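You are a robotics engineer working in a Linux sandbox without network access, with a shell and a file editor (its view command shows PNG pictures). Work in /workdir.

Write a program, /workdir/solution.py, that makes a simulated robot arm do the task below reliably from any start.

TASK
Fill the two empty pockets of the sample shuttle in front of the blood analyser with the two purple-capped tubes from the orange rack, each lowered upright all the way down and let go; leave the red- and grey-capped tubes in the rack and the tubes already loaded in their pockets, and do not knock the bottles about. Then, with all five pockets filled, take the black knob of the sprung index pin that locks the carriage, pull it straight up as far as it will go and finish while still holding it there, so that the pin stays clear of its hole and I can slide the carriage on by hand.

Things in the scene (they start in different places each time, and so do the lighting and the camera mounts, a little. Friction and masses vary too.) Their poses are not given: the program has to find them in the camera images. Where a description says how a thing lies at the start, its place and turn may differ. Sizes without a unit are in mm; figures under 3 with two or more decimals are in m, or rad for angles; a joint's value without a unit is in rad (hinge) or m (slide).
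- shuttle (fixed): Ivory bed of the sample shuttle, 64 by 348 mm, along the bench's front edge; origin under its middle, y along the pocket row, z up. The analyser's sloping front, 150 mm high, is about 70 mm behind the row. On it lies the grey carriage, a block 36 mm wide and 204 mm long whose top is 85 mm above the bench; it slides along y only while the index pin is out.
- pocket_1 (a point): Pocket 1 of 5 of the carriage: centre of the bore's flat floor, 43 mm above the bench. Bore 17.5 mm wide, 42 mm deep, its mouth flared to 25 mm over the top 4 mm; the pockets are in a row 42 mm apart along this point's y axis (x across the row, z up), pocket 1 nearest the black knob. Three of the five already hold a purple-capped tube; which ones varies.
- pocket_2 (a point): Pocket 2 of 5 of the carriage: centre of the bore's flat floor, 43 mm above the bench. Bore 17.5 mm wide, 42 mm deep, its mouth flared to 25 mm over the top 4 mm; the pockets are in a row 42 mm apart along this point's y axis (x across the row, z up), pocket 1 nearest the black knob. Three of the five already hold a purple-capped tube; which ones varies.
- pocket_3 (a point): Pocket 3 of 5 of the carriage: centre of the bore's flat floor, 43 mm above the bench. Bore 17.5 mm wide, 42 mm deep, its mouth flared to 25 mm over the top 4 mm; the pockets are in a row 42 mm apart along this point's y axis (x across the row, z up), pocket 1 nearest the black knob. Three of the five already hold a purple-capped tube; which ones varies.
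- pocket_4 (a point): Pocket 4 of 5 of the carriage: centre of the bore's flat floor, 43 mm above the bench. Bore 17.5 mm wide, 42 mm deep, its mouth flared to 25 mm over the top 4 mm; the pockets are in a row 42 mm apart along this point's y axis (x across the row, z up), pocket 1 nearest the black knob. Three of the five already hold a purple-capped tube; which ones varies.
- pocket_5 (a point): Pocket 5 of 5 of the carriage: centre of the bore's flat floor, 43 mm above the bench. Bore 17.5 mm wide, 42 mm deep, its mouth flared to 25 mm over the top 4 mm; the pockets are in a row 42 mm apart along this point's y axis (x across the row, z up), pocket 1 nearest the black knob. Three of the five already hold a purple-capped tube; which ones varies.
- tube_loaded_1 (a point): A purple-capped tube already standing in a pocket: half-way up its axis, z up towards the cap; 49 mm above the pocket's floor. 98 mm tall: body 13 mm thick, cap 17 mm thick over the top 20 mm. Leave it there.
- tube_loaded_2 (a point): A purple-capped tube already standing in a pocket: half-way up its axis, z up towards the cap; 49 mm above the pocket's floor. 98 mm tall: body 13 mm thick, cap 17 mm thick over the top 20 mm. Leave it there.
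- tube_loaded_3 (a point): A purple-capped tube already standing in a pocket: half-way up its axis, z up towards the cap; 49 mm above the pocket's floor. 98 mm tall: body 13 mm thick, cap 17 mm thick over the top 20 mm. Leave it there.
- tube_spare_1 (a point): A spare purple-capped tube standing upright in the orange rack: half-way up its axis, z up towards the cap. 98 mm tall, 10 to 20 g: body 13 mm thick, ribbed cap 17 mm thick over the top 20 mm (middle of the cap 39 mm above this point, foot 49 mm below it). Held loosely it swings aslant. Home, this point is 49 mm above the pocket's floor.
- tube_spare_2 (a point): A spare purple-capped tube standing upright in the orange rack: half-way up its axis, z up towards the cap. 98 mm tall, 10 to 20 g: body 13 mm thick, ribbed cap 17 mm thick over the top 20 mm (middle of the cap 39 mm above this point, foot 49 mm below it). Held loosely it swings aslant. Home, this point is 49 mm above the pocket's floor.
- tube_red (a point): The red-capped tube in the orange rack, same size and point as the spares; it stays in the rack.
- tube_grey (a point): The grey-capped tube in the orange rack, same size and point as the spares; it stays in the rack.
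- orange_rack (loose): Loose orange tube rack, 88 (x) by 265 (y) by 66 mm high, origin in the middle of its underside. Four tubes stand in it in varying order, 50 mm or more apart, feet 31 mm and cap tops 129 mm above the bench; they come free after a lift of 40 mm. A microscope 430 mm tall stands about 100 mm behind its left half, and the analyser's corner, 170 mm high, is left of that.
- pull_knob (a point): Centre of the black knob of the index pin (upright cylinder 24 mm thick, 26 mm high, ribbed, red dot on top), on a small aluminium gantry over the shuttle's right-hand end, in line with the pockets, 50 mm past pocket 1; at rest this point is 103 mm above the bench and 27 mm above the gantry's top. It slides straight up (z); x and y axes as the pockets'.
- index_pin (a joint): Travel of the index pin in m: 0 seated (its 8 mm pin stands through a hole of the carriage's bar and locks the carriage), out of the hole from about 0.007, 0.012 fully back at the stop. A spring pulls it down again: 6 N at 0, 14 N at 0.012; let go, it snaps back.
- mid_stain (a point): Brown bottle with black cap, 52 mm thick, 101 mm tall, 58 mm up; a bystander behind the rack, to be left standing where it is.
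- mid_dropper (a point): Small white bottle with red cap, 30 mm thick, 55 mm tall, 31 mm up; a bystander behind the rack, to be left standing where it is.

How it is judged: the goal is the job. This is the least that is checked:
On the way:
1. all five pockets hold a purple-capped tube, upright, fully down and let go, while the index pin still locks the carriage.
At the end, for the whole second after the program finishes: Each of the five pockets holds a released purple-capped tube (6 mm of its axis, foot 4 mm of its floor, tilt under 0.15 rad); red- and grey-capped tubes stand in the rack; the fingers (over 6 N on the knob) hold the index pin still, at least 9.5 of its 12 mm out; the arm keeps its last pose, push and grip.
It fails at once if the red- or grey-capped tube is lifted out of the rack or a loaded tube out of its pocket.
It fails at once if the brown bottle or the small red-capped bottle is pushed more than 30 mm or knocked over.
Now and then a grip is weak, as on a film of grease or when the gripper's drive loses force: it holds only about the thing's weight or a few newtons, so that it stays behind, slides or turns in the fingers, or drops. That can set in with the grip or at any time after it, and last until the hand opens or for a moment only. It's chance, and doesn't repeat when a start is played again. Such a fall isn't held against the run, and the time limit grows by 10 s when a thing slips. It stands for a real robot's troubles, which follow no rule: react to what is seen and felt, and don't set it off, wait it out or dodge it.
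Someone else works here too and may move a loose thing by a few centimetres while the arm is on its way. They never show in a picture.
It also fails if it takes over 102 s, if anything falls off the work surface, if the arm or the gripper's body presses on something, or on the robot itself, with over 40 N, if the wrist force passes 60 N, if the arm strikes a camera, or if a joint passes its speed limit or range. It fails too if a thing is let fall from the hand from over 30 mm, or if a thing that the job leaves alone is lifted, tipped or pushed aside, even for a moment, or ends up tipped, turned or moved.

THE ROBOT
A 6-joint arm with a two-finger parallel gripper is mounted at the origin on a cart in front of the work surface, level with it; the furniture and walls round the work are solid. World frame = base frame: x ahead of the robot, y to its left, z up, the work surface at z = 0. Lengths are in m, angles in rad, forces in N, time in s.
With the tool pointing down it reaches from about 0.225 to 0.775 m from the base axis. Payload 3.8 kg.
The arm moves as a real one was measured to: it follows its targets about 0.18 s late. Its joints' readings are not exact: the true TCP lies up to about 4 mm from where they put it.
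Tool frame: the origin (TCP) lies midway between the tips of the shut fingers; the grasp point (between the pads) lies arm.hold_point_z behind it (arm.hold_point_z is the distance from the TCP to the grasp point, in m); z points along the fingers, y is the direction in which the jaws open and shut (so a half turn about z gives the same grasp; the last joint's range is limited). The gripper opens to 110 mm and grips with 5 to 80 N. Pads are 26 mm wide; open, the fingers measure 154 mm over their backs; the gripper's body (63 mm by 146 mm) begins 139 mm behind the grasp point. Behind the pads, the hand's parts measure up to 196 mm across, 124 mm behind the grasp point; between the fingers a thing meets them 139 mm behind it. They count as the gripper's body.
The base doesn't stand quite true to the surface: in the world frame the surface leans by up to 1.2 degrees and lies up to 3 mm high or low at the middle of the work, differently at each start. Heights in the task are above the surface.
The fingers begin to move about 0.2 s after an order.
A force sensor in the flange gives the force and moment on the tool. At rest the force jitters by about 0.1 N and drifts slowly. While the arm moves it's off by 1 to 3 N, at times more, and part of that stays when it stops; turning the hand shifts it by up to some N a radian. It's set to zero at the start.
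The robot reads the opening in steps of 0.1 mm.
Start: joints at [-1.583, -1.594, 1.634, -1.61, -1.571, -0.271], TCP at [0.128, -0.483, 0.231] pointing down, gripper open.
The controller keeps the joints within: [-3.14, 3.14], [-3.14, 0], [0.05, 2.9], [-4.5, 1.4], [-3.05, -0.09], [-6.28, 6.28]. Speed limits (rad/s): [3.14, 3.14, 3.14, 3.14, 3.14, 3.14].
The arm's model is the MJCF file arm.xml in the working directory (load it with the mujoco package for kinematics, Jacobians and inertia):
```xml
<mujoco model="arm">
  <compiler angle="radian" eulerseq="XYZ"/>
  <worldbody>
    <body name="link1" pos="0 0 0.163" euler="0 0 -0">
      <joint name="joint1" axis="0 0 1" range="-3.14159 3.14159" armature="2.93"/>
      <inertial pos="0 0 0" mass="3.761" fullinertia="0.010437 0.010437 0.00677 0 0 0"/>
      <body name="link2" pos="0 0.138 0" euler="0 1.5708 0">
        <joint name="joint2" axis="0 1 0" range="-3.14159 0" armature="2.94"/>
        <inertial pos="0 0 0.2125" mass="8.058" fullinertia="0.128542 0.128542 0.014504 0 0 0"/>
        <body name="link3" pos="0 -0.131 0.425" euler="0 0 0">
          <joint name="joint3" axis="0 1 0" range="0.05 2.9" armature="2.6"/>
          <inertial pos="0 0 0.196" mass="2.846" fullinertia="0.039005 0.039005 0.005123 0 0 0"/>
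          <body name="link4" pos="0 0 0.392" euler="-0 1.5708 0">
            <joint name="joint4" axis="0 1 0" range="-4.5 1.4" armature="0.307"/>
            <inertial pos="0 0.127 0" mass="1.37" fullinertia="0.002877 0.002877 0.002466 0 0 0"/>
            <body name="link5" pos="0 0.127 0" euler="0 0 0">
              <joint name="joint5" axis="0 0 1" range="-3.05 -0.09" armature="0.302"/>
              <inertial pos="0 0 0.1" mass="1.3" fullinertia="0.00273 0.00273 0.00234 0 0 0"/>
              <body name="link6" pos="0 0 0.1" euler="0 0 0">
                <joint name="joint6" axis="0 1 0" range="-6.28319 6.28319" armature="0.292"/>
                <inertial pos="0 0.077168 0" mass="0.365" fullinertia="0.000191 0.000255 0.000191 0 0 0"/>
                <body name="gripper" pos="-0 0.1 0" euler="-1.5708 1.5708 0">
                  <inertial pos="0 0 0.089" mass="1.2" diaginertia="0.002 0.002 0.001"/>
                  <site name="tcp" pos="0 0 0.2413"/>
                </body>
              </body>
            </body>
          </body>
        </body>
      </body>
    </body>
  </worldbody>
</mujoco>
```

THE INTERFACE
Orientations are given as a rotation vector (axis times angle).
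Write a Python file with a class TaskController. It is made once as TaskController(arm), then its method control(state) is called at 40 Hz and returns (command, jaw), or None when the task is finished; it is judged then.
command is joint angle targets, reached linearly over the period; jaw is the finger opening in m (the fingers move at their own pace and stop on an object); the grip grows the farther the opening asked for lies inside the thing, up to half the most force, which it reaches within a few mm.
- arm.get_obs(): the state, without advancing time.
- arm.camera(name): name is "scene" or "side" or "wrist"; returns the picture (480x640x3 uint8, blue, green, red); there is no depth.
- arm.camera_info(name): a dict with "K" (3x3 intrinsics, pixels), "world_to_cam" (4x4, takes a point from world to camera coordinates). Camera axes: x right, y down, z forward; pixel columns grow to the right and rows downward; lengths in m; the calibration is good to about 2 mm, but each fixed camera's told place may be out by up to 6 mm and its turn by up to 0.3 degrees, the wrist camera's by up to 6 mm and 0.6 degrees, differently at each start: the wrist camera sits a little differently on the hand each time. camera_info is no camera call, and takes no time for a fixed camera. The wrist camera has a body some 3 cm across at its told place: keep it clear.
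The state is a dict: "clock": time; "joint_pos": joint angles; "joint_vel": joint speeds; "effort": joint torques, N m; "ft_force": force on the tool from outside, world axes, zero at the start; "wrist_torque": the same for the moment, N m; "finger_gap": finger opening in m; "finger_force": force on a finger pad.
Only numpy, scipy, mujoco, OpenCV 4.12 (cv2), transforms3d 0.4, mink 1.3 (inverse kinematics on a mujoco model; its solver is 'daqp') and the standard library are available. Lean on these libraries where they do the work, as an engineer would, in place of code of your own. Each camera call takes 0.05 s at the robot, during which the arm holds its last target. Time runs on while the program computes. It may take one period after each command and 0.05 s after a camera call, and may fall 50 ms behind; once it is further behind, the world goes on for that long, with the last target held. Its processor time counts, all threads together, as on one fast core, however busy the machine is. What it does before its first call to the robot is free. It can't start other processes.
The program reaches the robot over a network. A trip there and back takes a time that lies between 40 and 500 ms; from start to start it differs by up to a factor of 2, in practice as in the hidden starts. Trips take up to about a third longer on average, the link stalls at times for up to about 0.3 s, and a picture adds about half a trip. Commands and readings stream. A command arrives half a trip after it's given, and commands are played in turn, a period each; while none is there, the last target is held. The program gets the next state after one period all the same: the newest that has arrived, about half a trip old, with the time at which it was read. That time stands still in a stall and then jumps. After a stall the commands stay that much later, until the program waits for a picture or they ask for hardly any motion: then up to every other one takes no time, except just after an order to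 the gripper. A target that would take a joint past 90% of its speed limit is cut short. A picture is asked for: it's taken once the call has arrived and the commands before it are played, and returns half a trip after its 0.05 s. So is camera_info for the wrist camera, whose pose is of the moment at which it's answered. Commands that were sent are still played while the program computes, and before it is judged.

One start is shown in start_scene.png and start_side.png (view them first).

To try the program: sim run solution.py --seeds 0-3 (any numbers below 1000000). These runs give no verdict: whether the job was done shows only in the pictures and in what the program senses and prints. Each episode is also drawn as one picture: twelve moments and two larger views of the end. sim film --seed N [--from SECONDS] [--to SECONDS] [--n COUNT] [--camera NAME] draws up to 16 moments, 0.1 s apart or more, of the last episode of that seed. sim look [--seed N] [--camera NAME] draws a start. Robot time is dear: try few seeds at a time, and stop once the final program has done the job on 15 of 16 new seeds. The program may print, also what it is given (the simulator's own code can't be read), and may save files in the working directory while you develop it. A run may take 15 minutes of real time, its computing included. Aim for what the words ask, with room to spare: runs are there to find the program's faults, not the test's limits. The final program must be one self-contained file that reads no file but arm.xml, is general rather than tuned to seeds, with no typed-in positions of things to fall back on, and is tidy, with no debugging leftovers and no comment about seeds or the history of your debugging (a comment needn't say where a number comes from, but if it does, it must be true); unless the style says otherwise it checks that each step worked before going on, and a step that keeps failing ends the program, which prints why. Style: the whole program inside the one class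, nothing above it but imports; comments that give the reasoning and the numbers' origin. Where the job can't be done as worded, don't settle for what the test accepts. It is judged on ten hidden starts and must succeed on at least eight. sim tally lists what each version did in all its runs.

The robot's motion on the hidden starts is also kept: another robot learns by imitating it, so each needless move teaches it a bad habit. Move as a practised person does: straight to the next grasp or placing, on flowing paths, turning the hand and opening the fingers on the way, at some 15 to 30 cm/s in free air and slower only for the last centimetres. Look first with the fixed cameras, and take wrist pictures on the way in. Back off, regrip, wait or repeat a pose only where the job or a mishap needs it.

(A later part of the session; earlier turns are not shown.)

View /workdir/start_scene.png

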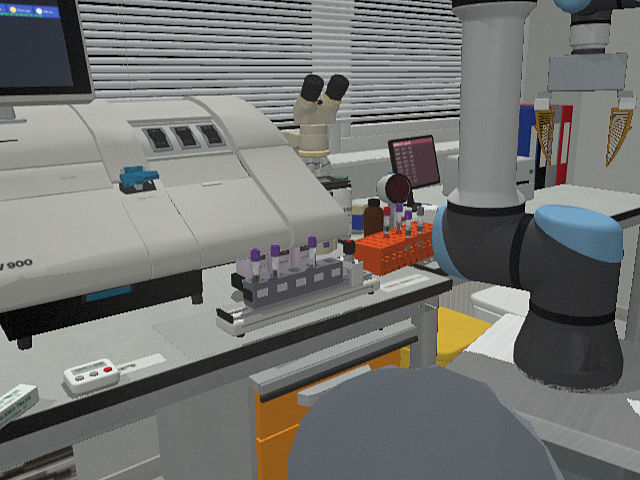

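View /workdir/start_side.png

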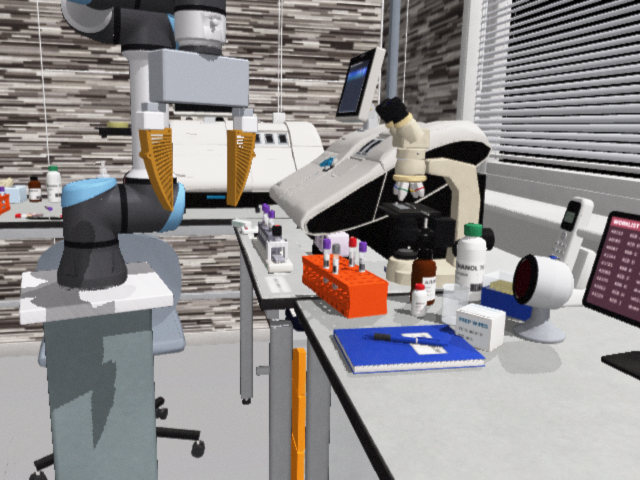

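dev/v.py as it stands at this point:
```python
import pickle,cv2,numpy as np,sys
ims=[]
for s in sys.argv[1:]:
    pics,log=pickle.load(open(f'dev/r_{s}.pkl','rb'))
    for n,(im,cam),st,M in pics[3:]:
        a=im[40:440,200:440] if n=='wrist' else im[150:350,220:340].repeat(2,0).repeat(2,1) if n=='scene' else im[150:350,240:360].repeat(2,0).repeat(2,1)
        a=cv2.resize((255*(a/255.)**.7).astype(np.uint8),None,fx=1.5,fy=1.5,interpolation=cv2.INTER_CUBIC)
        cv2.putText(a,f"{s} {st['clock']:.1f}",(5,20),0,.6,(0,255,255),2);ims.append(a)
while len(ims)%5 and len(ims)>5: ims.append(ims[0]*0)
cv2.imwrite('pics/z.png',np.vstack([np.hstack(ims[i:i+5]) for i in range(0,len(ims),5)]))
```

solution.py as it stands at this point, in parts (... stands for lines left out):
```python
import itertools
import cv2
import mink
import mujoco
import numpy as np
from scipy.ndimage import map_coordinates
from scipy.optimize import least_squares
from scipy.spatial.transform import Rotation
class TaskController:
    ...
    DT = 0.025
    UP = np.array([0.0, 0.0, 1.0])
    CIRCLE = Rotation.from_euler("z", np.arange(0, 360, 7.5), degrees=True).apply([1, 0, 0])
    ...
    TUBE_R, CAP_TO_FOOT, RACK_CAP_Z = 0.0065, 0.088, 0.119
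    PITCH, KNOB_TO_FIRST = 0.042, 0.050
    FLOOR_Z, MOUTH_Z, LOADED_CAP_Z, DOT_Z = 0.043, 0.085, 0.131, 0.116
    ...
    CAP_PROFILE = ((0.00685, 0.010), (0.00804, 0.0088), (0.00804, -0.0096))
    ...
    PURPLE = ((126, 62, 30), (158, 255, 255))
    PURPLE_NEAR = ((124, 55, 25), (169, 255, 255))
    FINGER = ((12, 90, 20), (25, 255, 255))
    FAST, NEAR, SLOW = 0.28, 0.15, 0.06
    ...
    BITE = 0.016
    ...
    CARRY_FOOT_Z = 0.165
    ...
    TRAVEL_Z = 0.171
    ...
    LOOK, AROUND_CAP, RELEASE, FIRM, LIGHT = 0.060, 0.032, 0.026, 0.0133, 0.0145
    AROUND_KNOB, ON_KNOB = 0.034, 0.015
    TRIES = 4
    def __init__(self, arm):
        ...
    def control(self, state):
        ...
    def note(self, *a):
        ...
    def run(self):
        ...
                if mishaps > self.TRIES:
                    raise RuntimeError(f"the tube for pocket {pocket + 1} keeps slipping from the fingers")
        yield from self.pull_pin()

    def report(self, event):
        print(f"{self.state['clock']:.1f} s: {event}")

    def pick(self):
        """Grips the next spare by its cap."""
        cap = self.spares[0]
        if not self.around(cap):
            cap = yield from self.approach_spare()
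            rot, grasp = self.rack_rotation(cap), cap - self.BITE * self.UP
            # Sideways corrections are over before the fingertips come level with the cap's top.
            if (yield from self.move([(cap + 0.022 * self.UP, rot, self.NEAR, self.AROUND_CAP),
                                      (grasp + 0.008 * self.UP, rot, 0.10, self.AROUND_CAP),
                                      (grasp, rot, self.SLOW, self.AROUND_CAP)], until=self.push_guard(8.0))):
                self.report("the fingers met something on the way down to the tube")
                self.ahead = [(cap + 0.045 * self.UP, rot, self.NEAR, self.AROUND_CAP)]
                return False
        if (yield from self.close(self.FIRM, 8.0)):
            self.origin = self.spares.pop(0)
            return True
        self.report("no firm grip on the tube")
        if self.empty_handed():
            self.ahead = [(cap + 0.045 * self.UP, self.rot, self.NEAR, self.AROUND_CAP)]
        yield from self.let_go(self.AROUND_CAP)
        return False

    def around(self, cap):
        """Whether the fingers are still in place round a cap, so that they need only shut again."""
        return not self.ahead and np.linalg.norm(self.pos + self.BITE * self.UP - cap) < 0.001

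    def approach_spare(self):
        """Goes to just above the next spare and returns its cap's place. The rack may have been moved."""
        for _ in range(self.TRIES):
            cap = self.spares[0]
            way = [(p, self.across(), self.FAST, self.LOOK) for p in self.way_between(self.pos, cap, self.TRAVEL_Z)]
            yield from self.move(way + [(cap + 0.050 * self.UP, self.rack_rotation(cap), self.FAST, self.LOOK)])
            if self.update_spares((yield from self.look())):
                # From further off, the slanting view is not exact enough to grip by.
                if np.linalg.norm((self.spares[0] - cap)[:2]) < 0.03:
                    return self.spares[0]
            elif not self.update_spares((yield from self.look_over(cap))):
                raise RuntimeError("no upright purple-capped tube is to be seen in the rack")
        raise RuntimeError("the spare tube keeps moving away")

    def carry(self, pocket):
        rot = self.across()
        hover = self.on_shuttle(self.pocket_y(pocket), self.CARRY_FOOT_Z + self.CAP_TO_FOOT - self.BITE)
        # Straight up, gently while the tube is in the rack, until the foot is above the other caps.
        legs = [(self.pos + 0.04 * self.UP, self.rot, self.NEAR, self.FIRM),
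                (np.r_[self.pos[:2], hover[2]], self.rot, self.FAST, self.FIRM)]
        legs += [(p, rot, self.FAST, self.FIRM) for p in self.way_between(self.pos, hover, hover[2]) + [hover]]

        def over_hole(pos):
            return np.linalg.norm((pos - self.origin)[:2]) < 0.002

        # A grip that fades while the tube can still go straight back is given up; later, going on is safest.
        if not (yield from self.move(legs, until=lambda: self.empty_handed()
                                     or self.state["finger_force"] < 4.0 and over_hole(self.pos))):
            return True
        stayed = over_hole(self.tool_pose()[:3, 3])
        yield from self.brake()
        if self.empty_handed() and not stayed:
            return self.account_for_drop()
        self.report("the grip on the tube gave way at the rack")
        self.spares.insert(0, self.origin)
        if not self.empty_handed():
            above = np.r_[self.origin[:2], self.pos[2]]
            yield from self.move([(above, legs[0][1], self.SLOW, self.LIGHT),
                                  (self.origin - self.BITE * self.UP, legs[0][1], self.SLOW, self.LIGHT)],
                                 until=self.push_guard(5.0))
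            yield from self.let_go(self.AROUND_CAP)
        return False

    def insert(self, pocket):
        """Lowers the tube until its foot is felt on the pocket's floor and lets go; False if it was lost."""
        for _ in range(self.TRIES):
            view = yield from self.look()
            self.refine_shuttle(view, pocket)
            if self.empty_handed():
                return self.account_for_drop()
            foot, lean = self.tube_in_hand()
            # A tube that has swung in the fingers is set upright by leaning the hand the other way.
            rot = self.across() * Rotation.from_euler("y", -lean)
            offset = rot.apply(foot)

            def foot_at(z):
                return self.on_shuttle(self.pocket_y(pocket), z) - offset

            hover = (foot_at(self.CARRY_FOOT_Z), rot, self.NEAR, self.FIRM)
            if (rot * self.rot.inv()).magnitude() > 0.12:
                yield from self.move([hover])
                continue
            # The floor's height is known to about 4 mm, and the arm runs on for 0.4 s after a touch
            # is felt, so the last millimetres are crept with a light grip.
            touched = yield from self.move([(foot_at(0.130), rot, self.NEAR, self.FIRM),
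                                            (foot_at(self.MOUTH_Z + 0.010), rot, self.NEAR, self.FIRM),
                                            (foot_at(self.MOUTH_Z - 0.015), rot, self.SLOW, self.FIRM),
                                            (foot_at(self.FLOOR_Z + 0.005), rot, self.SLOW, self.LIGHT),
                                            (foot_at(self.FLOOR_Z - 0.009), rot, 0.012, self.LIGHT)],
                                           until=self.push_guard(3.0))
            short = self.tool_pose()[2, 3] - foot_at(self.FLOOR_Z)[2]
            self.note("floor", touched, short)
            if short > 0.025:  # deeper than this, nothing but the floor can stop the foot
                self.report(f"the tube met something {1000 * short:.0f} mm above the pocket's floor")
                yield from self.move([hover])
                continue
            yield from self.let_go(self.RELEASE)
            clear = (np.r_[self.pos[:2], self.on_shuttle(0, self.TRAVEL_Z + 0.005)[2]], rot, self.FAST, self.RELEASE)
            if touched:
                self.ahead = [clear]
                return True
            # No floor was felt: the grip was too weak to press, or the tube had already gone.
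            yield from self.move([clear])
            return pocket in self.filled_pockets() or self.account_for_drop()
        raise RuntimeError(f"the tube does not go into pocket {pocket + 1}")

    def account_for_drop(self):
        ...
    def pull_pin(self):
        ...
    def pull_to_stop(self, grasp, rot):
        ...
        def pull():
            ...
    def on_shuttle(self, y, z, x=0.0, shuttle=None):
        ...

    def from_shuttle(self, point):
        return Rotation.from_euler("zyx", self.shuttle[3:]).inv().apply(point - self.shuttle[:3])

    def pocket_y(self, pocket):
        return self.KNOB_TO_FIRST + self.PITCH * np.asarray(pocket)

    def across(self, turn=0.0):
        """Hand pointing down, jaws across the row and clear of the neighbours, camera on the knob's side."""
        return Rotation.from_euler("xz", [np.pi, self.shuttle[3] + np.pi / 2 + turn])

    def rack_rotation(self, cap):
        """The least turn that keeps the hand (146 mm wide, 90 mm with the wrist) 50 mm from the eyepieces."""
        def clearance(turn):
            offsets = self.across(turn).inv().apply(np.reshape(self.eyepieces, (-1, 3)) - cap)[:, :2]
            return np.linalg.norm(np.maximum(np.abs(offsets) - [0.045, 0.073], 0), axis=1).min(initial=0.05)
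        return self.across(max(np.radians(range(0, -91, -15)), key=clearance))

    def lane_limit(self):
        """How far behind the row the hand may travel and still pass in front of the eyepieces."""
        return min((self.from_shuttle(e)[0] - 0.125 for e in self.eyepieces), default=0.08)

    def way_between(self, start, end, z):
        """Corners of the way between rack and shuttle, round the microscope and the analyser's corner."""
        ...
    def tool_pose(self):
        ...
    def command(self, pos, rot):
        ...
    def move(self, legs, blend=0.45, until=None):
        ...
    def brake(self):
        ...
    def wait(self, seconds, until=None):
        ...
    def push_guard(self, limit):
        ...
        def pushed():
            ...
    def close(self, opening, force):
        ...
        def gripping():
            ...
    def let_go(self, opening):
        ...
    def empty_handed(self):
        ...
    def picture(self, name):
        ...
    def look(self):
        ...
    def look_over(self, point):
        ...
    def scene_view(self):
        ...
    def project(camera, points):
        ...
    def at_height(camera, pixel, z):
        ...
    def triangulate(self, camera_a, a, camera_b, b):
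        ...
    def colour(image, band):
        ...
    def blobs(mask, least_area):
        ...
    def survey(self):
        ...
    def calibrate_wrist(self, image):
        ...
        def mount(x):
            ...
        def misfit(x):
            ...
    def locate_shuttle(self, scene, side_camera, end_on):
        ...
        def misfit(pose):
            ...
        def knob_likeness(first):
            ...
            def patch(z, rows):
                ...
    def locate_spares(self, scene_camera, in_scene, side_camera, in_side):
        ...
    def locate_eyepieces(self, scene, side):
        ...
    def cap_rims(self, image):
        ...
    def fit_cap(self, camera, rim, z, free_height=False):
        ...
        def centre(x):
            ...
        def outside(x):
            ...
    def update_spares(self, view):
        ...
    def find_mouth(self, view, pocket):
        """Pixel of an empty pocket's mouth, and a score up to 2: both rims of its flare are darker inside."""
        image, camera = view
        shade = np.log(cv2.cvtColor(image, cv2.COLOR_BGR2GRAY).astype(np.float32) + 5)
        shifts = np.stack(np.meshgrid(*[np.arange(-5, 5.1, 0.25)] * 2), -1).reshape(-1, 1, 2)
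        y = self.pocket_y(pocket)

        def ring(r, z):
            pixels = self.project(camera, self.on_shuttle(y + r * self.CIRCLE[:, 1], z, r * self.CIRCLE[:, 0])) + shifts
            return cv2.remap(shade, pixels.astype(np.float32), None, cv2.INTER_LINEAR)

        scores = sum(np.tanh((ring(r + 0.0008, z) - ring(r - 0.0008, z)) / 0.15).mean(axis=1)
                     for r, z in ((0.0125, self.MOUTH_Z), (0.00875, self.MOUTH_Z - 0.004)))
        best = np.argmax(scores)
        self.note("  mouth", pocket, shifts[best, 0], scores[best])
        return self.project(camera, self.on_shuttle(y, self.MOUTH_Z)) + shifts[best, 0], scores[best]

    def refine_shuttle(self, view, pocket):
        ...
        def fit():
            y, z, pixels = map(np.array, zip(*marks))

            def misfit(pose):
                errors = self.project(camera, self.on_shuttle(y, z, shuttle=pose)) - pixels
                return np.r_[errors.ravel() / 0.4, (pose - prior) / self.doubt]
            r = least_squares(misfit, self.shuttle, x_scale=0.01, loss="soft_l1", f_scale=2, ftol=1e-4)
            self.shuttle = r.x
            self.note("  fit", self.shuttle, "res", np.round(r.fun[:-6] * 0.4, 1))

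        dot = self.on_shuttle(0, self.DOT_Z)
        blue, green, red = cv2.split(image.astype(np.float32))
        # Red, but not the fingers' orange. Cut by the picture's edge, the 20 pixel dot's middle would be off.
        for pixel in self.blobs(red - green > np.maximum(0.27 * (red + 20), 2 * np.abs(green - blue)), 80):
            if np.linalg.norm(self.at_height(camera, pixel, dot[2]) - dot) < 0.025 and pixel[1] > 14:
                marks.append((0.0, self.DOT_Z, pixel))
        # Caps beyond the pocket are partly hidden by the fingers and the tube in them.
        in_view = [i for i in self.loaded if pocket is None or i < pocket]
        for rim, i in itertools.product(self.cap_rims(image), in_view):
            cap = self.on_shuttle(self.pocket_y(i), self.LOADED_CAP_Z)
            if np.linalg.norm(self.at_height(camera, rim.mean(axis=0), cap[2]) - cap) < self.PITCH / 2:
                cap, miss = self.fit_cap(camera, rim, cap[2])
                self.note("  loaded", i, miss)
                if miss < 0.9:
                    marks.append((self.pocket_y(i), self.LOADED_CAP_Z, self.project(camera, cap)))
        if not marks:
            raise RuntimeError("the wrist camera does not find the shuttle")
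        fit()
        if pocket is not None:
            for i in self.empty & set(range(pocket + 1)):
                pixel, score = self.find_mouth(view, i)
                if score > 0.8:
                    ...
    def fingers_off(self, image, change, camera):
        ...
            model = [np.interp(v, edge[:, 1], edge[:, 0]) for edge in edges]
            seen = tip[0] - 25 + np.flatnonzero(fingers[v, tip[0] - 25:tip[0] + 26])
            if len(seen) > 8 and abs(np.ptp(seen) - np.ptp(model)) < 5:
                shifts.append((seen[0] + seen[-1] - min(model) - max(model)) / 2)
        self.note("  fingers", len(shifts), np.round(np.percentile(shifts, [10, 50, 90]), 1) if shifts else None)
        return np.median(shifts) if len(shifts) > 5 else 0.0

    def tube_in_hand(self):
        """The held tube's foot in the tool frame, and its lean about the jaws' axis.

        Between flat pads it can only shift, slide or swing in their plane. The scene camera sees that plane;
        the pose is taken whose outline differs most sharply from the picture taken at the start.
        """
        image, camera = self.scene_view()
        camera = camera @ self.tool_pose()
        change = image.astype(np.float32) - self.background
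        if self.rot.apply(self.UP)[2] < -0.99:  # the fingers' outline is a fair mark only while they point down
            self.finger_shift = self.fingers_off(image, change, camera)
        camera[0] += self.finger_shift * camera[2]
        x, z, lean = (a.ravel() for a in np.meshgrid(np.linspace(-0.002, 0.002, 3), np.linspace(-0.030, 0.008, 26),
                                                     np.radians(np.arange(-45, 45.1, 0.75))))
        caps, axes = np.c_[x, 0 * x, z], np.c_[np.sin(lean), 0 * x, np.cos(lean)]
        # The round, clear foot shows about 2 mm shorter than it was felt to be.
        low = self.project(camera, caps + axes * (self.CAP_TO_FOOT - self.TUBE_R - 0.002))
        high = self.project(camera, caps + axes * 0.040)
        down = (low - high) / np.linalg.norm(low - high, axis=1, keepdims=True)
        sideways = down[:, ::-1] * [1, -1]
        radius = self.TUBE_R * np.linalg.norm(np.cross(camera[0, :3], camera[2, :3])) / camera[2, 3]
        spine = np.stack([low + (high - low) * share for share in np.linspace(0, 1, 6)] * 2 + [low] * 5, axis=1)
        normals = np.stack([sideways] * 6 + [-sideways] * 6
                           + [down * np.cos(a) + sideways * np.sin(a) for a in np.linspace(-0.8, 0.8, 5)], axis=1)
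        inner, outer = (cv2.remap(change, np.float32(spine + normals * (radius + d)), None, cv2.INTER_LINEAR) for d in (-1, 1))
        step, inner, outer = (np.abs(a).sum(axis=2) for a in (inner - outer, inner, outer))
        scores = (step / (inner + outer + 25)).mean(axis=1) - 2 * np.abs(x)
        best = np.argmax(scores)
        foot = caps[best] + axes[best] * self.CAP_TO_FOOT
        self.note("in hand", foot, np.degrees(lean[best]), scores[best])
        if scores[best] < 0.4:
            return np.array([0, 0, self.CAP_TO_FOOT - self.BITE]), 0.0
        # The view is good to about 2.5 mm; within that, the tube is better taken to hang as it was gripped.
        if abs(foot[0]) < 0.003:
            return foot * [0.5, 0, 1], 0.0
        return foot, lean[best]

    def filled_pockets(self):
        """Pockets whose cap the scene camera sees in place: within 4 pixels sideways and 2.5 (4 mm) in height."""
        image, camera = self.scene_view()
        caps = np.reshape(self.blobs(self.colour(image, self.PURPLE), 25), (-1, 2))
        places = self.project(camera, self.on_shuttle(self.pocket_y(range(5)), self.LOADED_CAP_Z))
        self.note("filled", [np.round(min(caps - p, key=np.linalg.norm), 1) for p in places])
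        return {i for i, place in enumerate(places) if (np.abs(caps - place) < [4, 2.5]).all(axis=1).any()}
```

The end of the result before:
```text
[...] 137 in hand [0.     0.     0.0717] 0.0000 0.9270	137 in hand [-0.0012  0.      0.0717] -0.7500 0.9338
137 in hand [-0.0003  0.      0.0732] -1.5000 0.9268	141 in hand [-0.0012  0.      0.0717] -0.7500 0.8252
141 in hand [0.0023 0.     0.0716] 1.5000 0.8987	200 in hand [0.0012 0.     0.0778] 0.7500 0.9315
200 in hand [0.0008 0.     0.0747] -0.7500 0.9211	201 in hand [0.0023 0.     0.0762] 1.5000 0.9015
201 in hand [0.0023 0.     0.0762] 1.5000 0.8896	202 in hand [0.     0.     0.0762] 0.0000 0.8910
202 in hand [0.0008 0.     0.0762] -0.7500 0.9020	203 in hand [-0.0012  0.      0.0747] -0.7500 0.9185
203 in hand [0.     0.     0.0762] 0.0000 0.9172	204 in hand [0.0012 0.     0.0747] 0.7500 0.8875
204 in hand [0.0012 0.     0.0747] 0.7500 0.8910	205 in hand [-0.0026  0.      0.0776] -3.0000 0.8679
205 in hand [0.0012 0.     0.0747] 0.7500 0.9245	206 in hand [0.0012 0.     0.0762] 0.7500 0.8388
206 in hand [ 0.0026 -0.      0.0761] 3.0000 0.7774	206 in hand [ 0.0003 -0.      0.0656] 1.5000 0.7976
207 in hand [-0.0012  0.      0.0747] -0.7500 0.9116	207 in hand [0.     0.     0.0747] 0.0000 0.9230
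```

```bash
cd /workdir; python - <<'E'
s=open('solution.py').read()
def rep(a,b):
    global s
    assert s.count(a)==1,(a,s.count(a));s=s.replace(a,b)
rep("        # The round, clear foot shows about 2 mm shorter than it was felt to be.\n","")
rep("self.CAP_TO_FOOT - self.TUBE_R - 0.002","self.CAP_TO_FOOT - self.TUBE_R")
rep('''        # The view is good to about 2.5 mm; within that, the tube is better taken to hang as it was gripped.
        if abs(foot[0]) < 0.003:
            return foot * [0.5, 0, 1], 0.0
        return foot, lean[best]''','''        # The view is good to about 2 mm and 3 degrees, no better than the grip itself, so small readings
        # are half believed, and a small lean is left to the bore's 4.5 mm of play.
        return foot * [0.5 if abs(foot[0]) < 0.0035 else 1, 0, 1], lean[best] if abs(lean[best]) > 0.06 else 0.0''')
open('solution.py','w').write(s)
E
cat > dev/injA.py <<'E'
B2=TaskController
class TaskController(B2):
    def survey(s):
        super().survey(); s.spares=[c+s.across().apply([-.02,.04,0]) for c in s.spares]; s.k=0; s.weak=0
    def pick(s):
        s.k+=1
        cap=yield from s.approach_spare()
        rot=s.rack_rotation(cap)*Rotation.from_euler('y',.35 if s.k==1 else -.25)
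        g=cap+rot.apply([0,0,s.BITE])
        yield from s.move([(g+.04*s.UP,rot,.15,.032),(g,rot,.06,.032)])
        yield from s.close(s.FIRM,8); s.origin=s.spares.pop(0); return True
    def pull_to_stop(s,g,r):
        s.weak+=1; s.tick=0; s.pulling=True
        ok=yield from super().pull_to_stop(g,r); s.pulling=False; return ok
    def control(s,st):
        r=super().control(st)
        if r and getattr(s,'pulling',0):
            s.tick+=1
            if s.weak==1 and s.tick>8: return r[0],.0228
            if s.weak==2 and 12<s.tick<18: return r[0],.0228
        return r
E
cat > dev/injB.py <<'E'
B2=TaskController
class TaskController(B2):
    n=0;t=None
    def carry(s,p):
        s.n+=1;s.t=0
        return (yield from super().carry(p))
    def control(s,st):
        r=super().control(st)
        if r and s.t is not None:
            s.t+=1
            if s.n==1 and s.t>2 and s.jaw<.02: return r[0],.0172      # stays behind
            if s.n==2 and 50<s.t<55: return r[0],.0175               # brief slide on the way
            if s.n==3 and s.jaw<.02 and s.t>40 and s.from_shuttle(s.pos)[1]>.03 and s.pos[2]<.20: s.n=4;s.t=0
            if s.n==4 and s.t<10: return r[0],.018                   # falls over the pocket
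        return r
E
for x in A:208 B:209; do cat solution.py dev/wrap.py dev/inj${x%:*}.py > dev/w.py; sim run dev/w.py --seeds ${x#*:} | grep -v -e loaded -e '  fit' -e mount -e knob\ \\[ -e survey | cut -c1-150; mv dev/last.pkl dev/r_${x#*:}.pkl; done; python dev/v.py 208
```

View /workdir/pics/z.png

```text
seed 208: stopped at 18.12 s: the arm or the gripper's body pressed on something with over 40 N (gripper body/arm wrist3 on microscope_c23) (18.12 s)
  peaks (forces smoothed over 0.04 s; joint_speed as a share of its limit): {'wrist_N': 68.17, 'joint_speed': 0.39}
  printed:
    3.12   cap [ 0.5349 -0.3283  0.1207] 0.3045
    3.12   cap [ 0.5508 -0.2793  0.1166] 9.5068
    3.12 spares [[ 0.5349 -0.3283  0.1208]] shift [-0.0518 -0.0056 -0.    ]
    4.14   cap [ 0.5327 -0.3285  0.1179] 0.2549
    4.14   cap [ 0.549  -0.2806  0.1179] 0.4049
    4.14 spares [[ 0.5322 -0.3289  0.1202] [ 0.5484 -0.2814  0.1202]] shift [-0.0027 -0.0006 -0.0006]
    6.07 close True 0.0144 9.6568
    9.78   mouth 3 [0.25 0.75] 1.1245
    9.78   mouth 4 [-2.25  5.  ] 0.9639
    9.78   fingers 17 [-0.4 -0.1  0. ]
    9.78 in hand [-0.0294  0.      0.0666] -19.5000 0.9126
    11.06   mouth 3 [1.25 0.  ] 1.0526
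    11.06   mouth 4 [ 1.5 -0.5] 1.6936
    11.06 in hand [-0.0305  0.      0.0662] -20.2500 0.9198
    13.45 floor True -0.0007
    17.63   cap [ 0.5492 -0.28    0.1157] 0.3366
    17.63 spares [[ 0.5482 -0.2802  0.1193]] shift [-0.0002  0.0012 -0.0009]
seed 208 drawn, picture: /workdir/pics/film_38_208.png
1 run
seed 209: ran (14.68 s)
  peaks (forces smoothed over 0.04 s; joint_speed as a share of its limit): {'wrist_N': 1.41, 'joint_speed': 0.3}
  printed:
    2.68   cap [ 0.447  -0.3657  0.1282] 0.2381
    2.68 spares [[ 0.4473 -0.3642  0.1229]] shift [0.0003 0.0013 0.0013]
    4.18 close True 0.0144 9.6780
    4.7 s: the grip on the tube gave way at the rack
    7.58 close False 0.0173 0.0000
    7.6 s: no firm grip on the tube
    9.36 close False 0.0173 0.0000
    9.4 s: no firm grip on the tube
    11.13 close False 0.0173 0.0000
    11.1 s: no firm grip on the tube
    12.91 close False 0.0173 0.0000
    12.9 s: no firm grip on the tube
    13.3 s: stopped: the tube for pocket 4 keeps slipping from the fingers
seed 209 drawn, picture: /workdir/pics/film_39_209.png
1 run
mv: cannot stat 'dev/last.pkl': No such file or directory
Traceback (most recent call last):
  File "/workdir/dev/v.py", line 4, in <module>
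    pics,log=pickle.load(open(f'dev/r_{s}.pkl','rb'))
                         ~~~~^^^^^^^^^^^^^^^^^^^^^^^
FileNotFoundError: [Errno 2] No such file or directory: 'dev/r_208.pkl'
```

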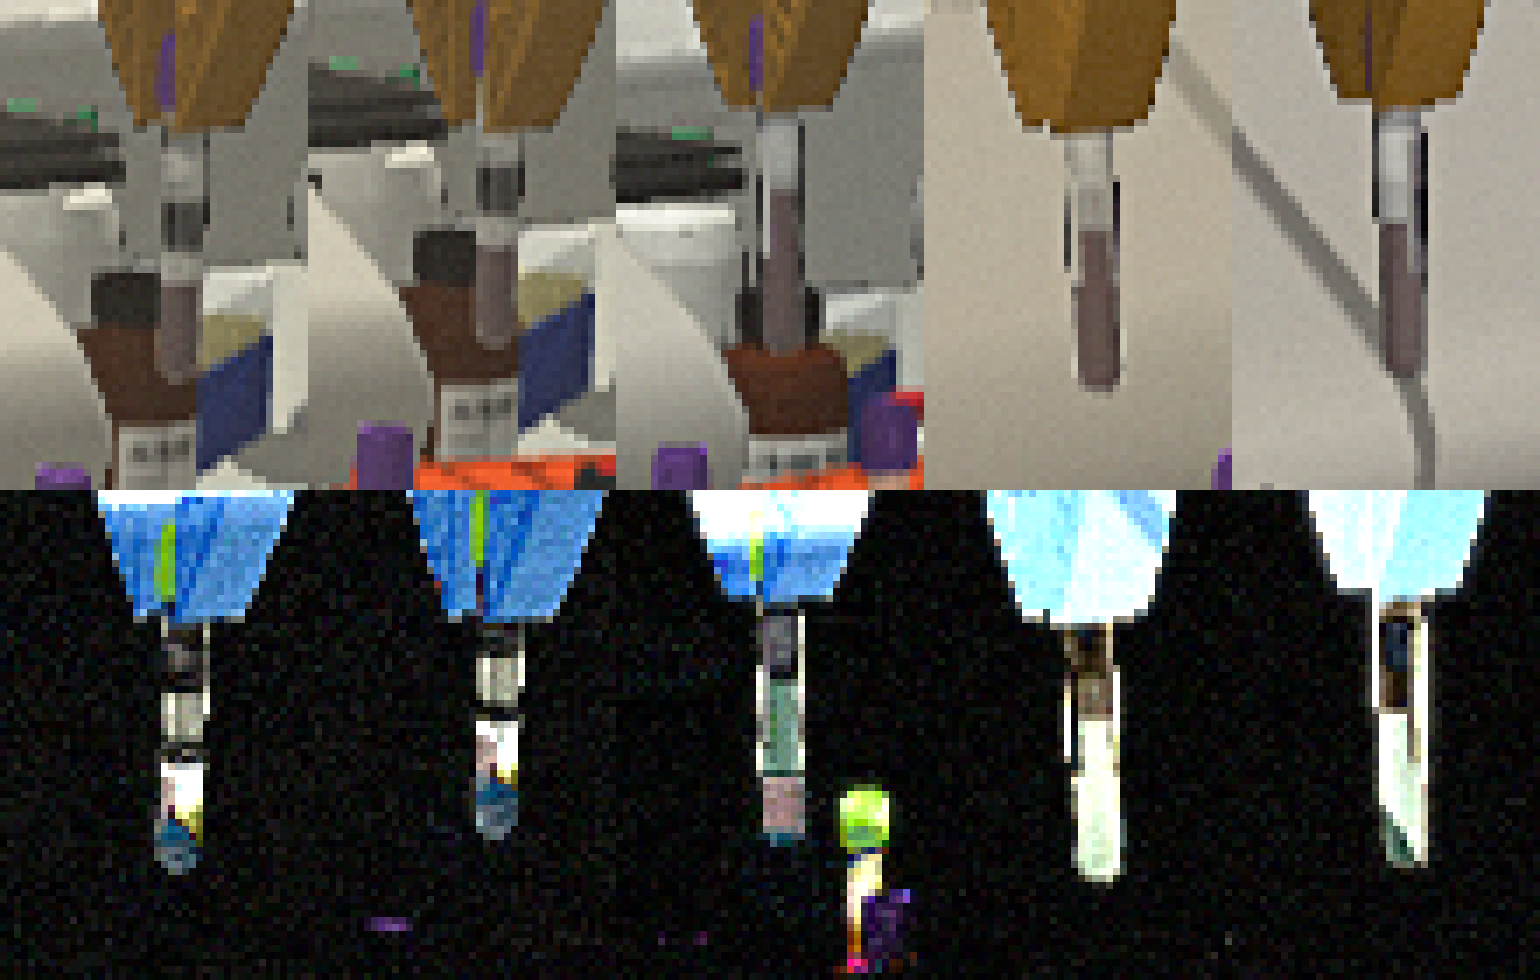

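```bash
cd /workdir; python - <<'E'
s=open('solution.py').read()
def cut(a,b,new):
    global s
    i=s.index(a);j=s.index(b,i) if b else len(s);s=s[:i]+new+s[j:]
def rep(a,b):
    global s
    assert s.count(a)==1,(a,s.count(a));s=s.replace(a,b)
cut("    def pick(self)","    def approach_spare",'''    def pick(self):
        """Grips the next spare by its cap. If the fingers are still round it, they only shut again."""
        if self.ahead or np.linalg.norm(self.pos - self.rack_grasp(self.spares[0])[0]) > 0.001:
            yield from self.approach_spare()
            grasp, rot, _ = self.rack_grasp(self.spares[0])
            # Sideways corrections are over before the fingertips come level with the cap's top.
            if (yield from self.move([(grasp + 0.038 * self.UP, rot, self.NEAR, self.AROUND_CAP),
                                      (grasp + 0.008 * self.UP, rot, 0.10, self.AROUND_CAP),
                                      (grasp, rot, self.SLOW, self.AROUND_CAP)], until=self.push_guard(8.0))):
                self.report("the fingers met something on the way down to the tube")
                self.ahead = [(grasp + 0.06 * self.UP, rot, self.NEAR, self.AROUND_CAP)]
                return False
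        if (yield from self.close(self.FIRM, 8.0)):
            self.origin = self.spares.pop(0)
            # How the tube is held: its lean about the jaws' axis, and its foot in the tool frame.
            self.lean = -self.rack_grasp(self.origin)[2]
            self.foot = self.CAP_TO_FOOT * np.array([np.sin(self.lean), 0, np.cos(self.lean)]) - self.BITE * self.UP
            return True
        self.report("no firm grip on the tube")
        if self.empty_handed():
            self.ahead = [(self.pos + 0.06 * self.UP, self.rot, self.NEAR, self.AROUND_CAP)]
        yield from self.let_go(self.AROUND_CAP)
        return False

''')
rep('''"""Goes to just above the next spare and returns its cap's place. The rack may have been moved."""''','''"""Goes to 40 mm above the next spare's top and finds it exactly. The rack may have been moved."""''')
rep("self.rack_rotation(cap), self.FAST","self.rack_grasp(cap)[1], self.FAST")
rep("                    return self.spares[0]\n","                    return\n")
cut("    def carry(self","\n        def over_hole",'''    def carry(self, pocket):
        """Takes the tube to above its pocket; False if the grip gave way."""
        grasp, turned = self.pos, self.rot
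        hover, rot = self.foot_pose(pocket, self.CARRY_FOOT_Z)
        # Straight up, gently while the tube is in the rack, until the foot is above the other caps.
        legs = [(grasp + 0.04 * self.UP, turned, self.NEAR, self.FIRM),
                (np.r_[grasp[:2], hover[2]], turned, self.FAST, self.FIRM)]
        legs += [(p, rot, self.FAST, self.FIRM) for p in self.way_between(grasp, hover, hover[2]) + [hover]]
''')
rep("np.linalg.norm((pos - self.origin)[:2]) < 0.002","np.linalg.norm((pos - grasp)[:2]) < 0.002")
cut("            above = np.r_[self.origin","            yield from self.let_go(self.AROUND_CAP)\n        return False\n\n    def insert",'''            back = [(p, turned, self.SLOW, self.LIGHT) for p in (np.r_[grasp[:2], self.pos[2]], grasp)]
            yield from self.move(back, until=self.push_guard(5.0))
''')
cut("            foot, lean = self.tube_in_hand()","            self.note(\"floor\"",'''            self.measure_hold()

            def leg(z, speed, jaw=self.FIRM):
                return (*self.foot_pose(pocket, z), speed, jaw)

            hover = leg(self.CARRY_FOOT_Z, self.NEAR)
            if (hover[1] * self.rot.inv()).magnitude() > 0.12:
                self.report("the tube has swung in the fingers; setting it upright")
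                yield from self.move([hover])
                continue
            # The floor's height is known to about 4 mm, and the arm runs on for 0.4 s after a touch
            # is felt, so the last millimetres are crept with a light grip.
            touched = yield from self.move([leg(self.MOUTH_Z + 0.045, self.NEAR), leg(self.MOUTH_Z + 0.010, self.NEAR),
                                            leg(self.MOUTH_Z - 0.015, self.SLOW),
                                            leg(self.FLOOR_Z + 0.005, self.SLOW, self.LIGHT),
                                            leg(self.FLOOR_Z - 0.009, 0.012, self.LIGHT)], until=self.push_guard(3.0))
            short = self.tool_pose()[2, 3] - self.foot_pose(pocket, self.FLOOR_Z)[0][2]
''')
rep("self.TRAVEL_Z + 0.005)[2]], rot, self.FAST","self.TRAVEL_Z + 0.005)[2]], self.rot, self.FAST")
cut("    def across(self","    def lane_limit",'''    def across(self, turn=0.0, tilt=0.0):
        """Hand down, jaws across the row and clear of the neighbours, camera on the knob's side.

        It is then turned about the vertical, and tilted about the jaws' axis towards the camera's side.
        """
        return Rotation.from_euler("yxz", [tilt, np.pi, self.shuttle[3] + np.pi / 2 + turn])

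    def foot_pose(self, pocket, z):
        """The tool pose that holds the tube upright on a pocket's axis, with its foot at height z."""
        rot = self.across(tilt=-self.lean)
        return self.on_shuttle(self.pocket_y(pocket), z) - rot.apply(self.foot), rot

    def rack_grasp(self, cap):
        """Position, rotation and tilt for gripping a cap, with the hand 50 mm from the eyepieces' middles.

        The hand is 146 mm wide and, with the wrist, about 90 mm deep. It turns its flat side to the
        microscope as far as needed, and only if that is not enough does it also lean away.
        """
        def clearance(angles):
            tilt, turn = angles
            offsets = self.across(turn).inv().apply(np.reshape(self.eyepieces, (-1, 3)) - cap)[:, :2]
            offsets[:, 0] += 0.158 * np.sin(tilt)  # the body begins 158 mm behind the fingertips
            return np.linalg.norm(np.maximum(np.abs(offsets) - [0.045, 0.073], 0), axis=1).min(initial=0.05)

        tilt, turn = max(itertools.product(np.radians([0, 8, 16]), np.radians(range(0, -91, -15))), key=clearance)
        rot = self.across(turn, tilt)
        return cap + rot.apply(self.BITE * self.UP), rot, tilt

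''')
rep("    def tube_in_hand(self):\n        \"\"\"The held tube's foot in the tool frame, and its lean about the jaws' axis.","    def measure_hold(self):\n        \"\"\"Updates how the tube is held, since a weak moment can change that unfelt.")
rep("if self.rot.apply(self.UP)[2] < -0.99:  # the fingers' outline is a fair mark only while they point down","if self.rot.apply(self.UP)[2] < -0.94:  # the fingers' outline is a fair mark up to 20 degrees of tilt")
cut("        if scores[best] < 0.4:","\n    def filled_pockets",'''        if scores[best] < 0.4:  # a tube in plain view scores about 0.8 to 0.9
            self.report("the scene camera does not show the tube; taking it to hang as it was gripped")
            return
        # The view is good to about 2 mm and 3 degrees, no better than the grip itself, so a small shift
        # is half believed, and a small lean is left to the bore's 4.5 mm of play.
        if abs(foot[0] - self.foot[0]) < 0.0035:
            foot[0] = (foot[0] + self.foot[0]) / 2
        if abs(lean[best] - self.lean) > 0.06:
            self.lean = lean[best]
        self.foot = foot
''')
rep("        return self.project(camera, self.on_shuttle(y, self.MOUTH_Z)) + shifts[best, 0], scores[best]\n","""        # Mouths in the hand's shadow score about 1, lit ones up to 2; a best at the search's edge is no mouth.
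        if scores[best] < 0.8 or np.abs(shifts[best]).max() == 5:
            return None
        return self.project(camera, self.on_shuttle(y, self.MOUTH_Z)) + shifts[best, 0]
""")
rep('''"""Pixel of an empty pocket's mouth, and a score up to 2: both rims of its flare are darker inside."""''','''"""Pixel of an empty pocket's mouth, or None. Both rims of its flare are darker on the inside."""''')
rep('''                pixel, score = self.find_mouth(view, i)
                if score > 0.8:''','''                pixel = self.find_mouth(view, i)
                if pixel is not None:''')
open('solution.py','w').write(s)
E
cat > dev/injA.py <<'E'
B2=TaskController
class TaskController(B2):
    weak=0
    def pull_to_stop(s,g,r):
        s.weak+=1; s.tick=0; s.pulling=True
        ok=yield from super().pull_to_stop(g,r); s.pulling=False; return ok
    def control(s,st):
        r=super().control(st)
        if r and getattr(s,'pulling',0):
            s.tick+=1
            if s.weak==1 and s.tick>8: return r[0],.0236
            if s.weak==2 and 10<s.tick<15: return r[0],.0236
        return r
E
sed -i 's/            if s.n==1 and s.t>2 and s.jaw<.02/            if s.n==1 and s.jaw>.03: s.t=None; return r\n&/' dev/injB.py
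sed -i 's/    def carry(s,p):/    def survey(s):\n        super().survey(); s.spares=[c+s.across().apply([.02,.04,0]) for c in s.spares]\n&/' dev/injB.py
for x in A:208 B:209; do cat solution.py dev/wrap.py dev/inj${x%:*}.py > dev/w.py; sim run dev/w.py --seeds ${x#*:} | grep -v -e loaded -e '  fit' -e mount -e knob\ \\[  | cut -c1-250; mv dev/last.pkl dev/r_${x#*:}.pkl; done; python dev/v.py 208 209
```

```text
seed 208: ran (37.28 s)
  peaks (forces smoothed over 0.04 s; joint_speed as a share of its limit): {'wrist_N': 24.88, 'joint_speed': 0.45}
  printed:
    0.56 survey [ 0.4556 -0.0297  0.0032 -0.223  -0.0003  0.0012] [0 1 2] [[ 0.5522 -0.2944  0.1208] [ 0.5297 -0.3293  0.1208]] [[ 0.6627 -0.238   0.4105] [ 0.6282 -0.2877  0.4098]]
    3.04   cap [ 0.5334 -0.3276  0.1166] 0.4559
    3.04   cap [ 0.5494 -0.2797  0.1178] 0.3372
    3.04 spares [[ 0.5486 -0.2802  0.1202] [ 0.5324 -0.3277  0.12  ]] shift [-0.0036  0.0141 -0.0006]
    4.57 close True 0.0144 9.6698
    5.0 s: the grip on the tube gave way at the rack
    6.34 close True 0.0140 9.1525
    10.27   mouth 3 [0.   0.75] 0.9750
    10.27   mouth 4 [0.25 1.5 ] 1.9228
    10.27   fingers 17 [-0.2  0.1  0.3]
    10.27 in hand [-0.0126  0.      0.0723] -8.2500 0.9139
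    12.57 floor True 0.0004
    16.43   cap [ 0.5337 -0.328   0.1158] 0.1641
    16.43 spares [[ 0.5329 -0.3286  0.1191]] shift [ 0.0005 -0.0009 -0.0008]
    17.98 close True 0.0140 9.6598
    21.73   mouth 3 [0.  0.5] 1.7985
    21.73   fingers 17 [-0.4 -0.1  0. ]
    21.73 in hand [0.     0.     0.0732] 0.0000 0.9135
    24.01 floor True 0.0006
    26.19 filled [[-0.2 -0. ] [-0.  0.] [0.2 0.1] [-0.9  0.2] [-0.3 -0.1]]
    27.89 close True 0.0203 30.4063
    29.99 pull 1.9104 0.5048 0.0236
    30.0 s: the knob slipped
    31.34 close True 0.0203 30.4063
    35.89 pull 21.0760 39.9853 0.0188
    35.9 s: done: five pockets filled, and the pin is held at its stop
seed 208 drawn, picture: /workdir/pics/film_40_208.png
1 run
seed 209: ran (30.2 s)
  peaks (forces smoothed over 0.04 s; joint_speed as a share of its limit): {'wrist_N': 26.93, 'joint_speed': 0.3}
  printed:
    0.62 survey [ 0.465   0.027   0.0003 -0.2404  0.0009 -0.0037] [0 2 4] [[ 0.447  -0.3655  0.1216] [ 0.5154 -0.324   0.1216]] [[ 0.6671 -0.2275  0.4103] [ 0.6328 -0.2767  0.4099]]
    2.83   cap [ 0.448  -0.3643  0.1259] 0.2733
    2.83   cap [ 0.5153 -0.3222  0.1217] 0.4463
    2.83 spares [[ 0.5154 -0.3222  0.1216] [ 0.4476 -0.3634  0.1224]] shift [0.0247 0.0334 0.    ]
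    3.88   cap [ 0.447  -0.3625  0.1218] 0.4030
    3.88   cap [ 0.5143 -0.3224  0.1233] 0.3361
    3.88 spares [[ 0.5145 -0.322   0.1219] [ 0.4469 -0.3625  0.1216]] shift [-0.0009  0.0002  0.0004]
    5.38 close True 0.0144 9.6413
    6.0 s: the grip on the tube gave way at the rack
    8.10 close True 0.0142 12.1293
    11.58   mouth 1 [1.  0.5] 1.8148
    11.58   mouth 3 [0.5 1. ] 1.1465
    11.58   fingers 17 [-0.9 -0.6 -0.3]
    11.58 in hand [-0.0012  0.      0.0793] -0.7500 0.8991
    13.89 floor True -0.0001
    17.31   cap [ 0.4464 -0.3663  0.1278] 0.2793
    17.31 spares [[ 0.4467 -0.3649  0.1229]] shift [-0.0002 -0.0024  0.0012]
    18.81 close True 0.0144 9.6657
    21.98   mouth 1 [-0.25  0.  ] 1.2639
    21.98   fingers 17 [-0.9 -0.9 -0.7]
    21.98 in hand [0.     0.     0.0717] 0.0000 0.9123
    23.59 floor True 0.0226
    25.77 filled [[-0.4 -0.5] [-0.9  0. ] [-0. -0.] [-0.5  0.4] [0.4 0.5]]
    27.48 close True 0.0210 39.8780
    28.81 pull 25.5503 40.0102 0.0210
    28.8 s: done: five pockets filled, and the pin is held at its stop
seed 209 drawn, picture: /workdir/pics/film_41_209.png
1 run
```

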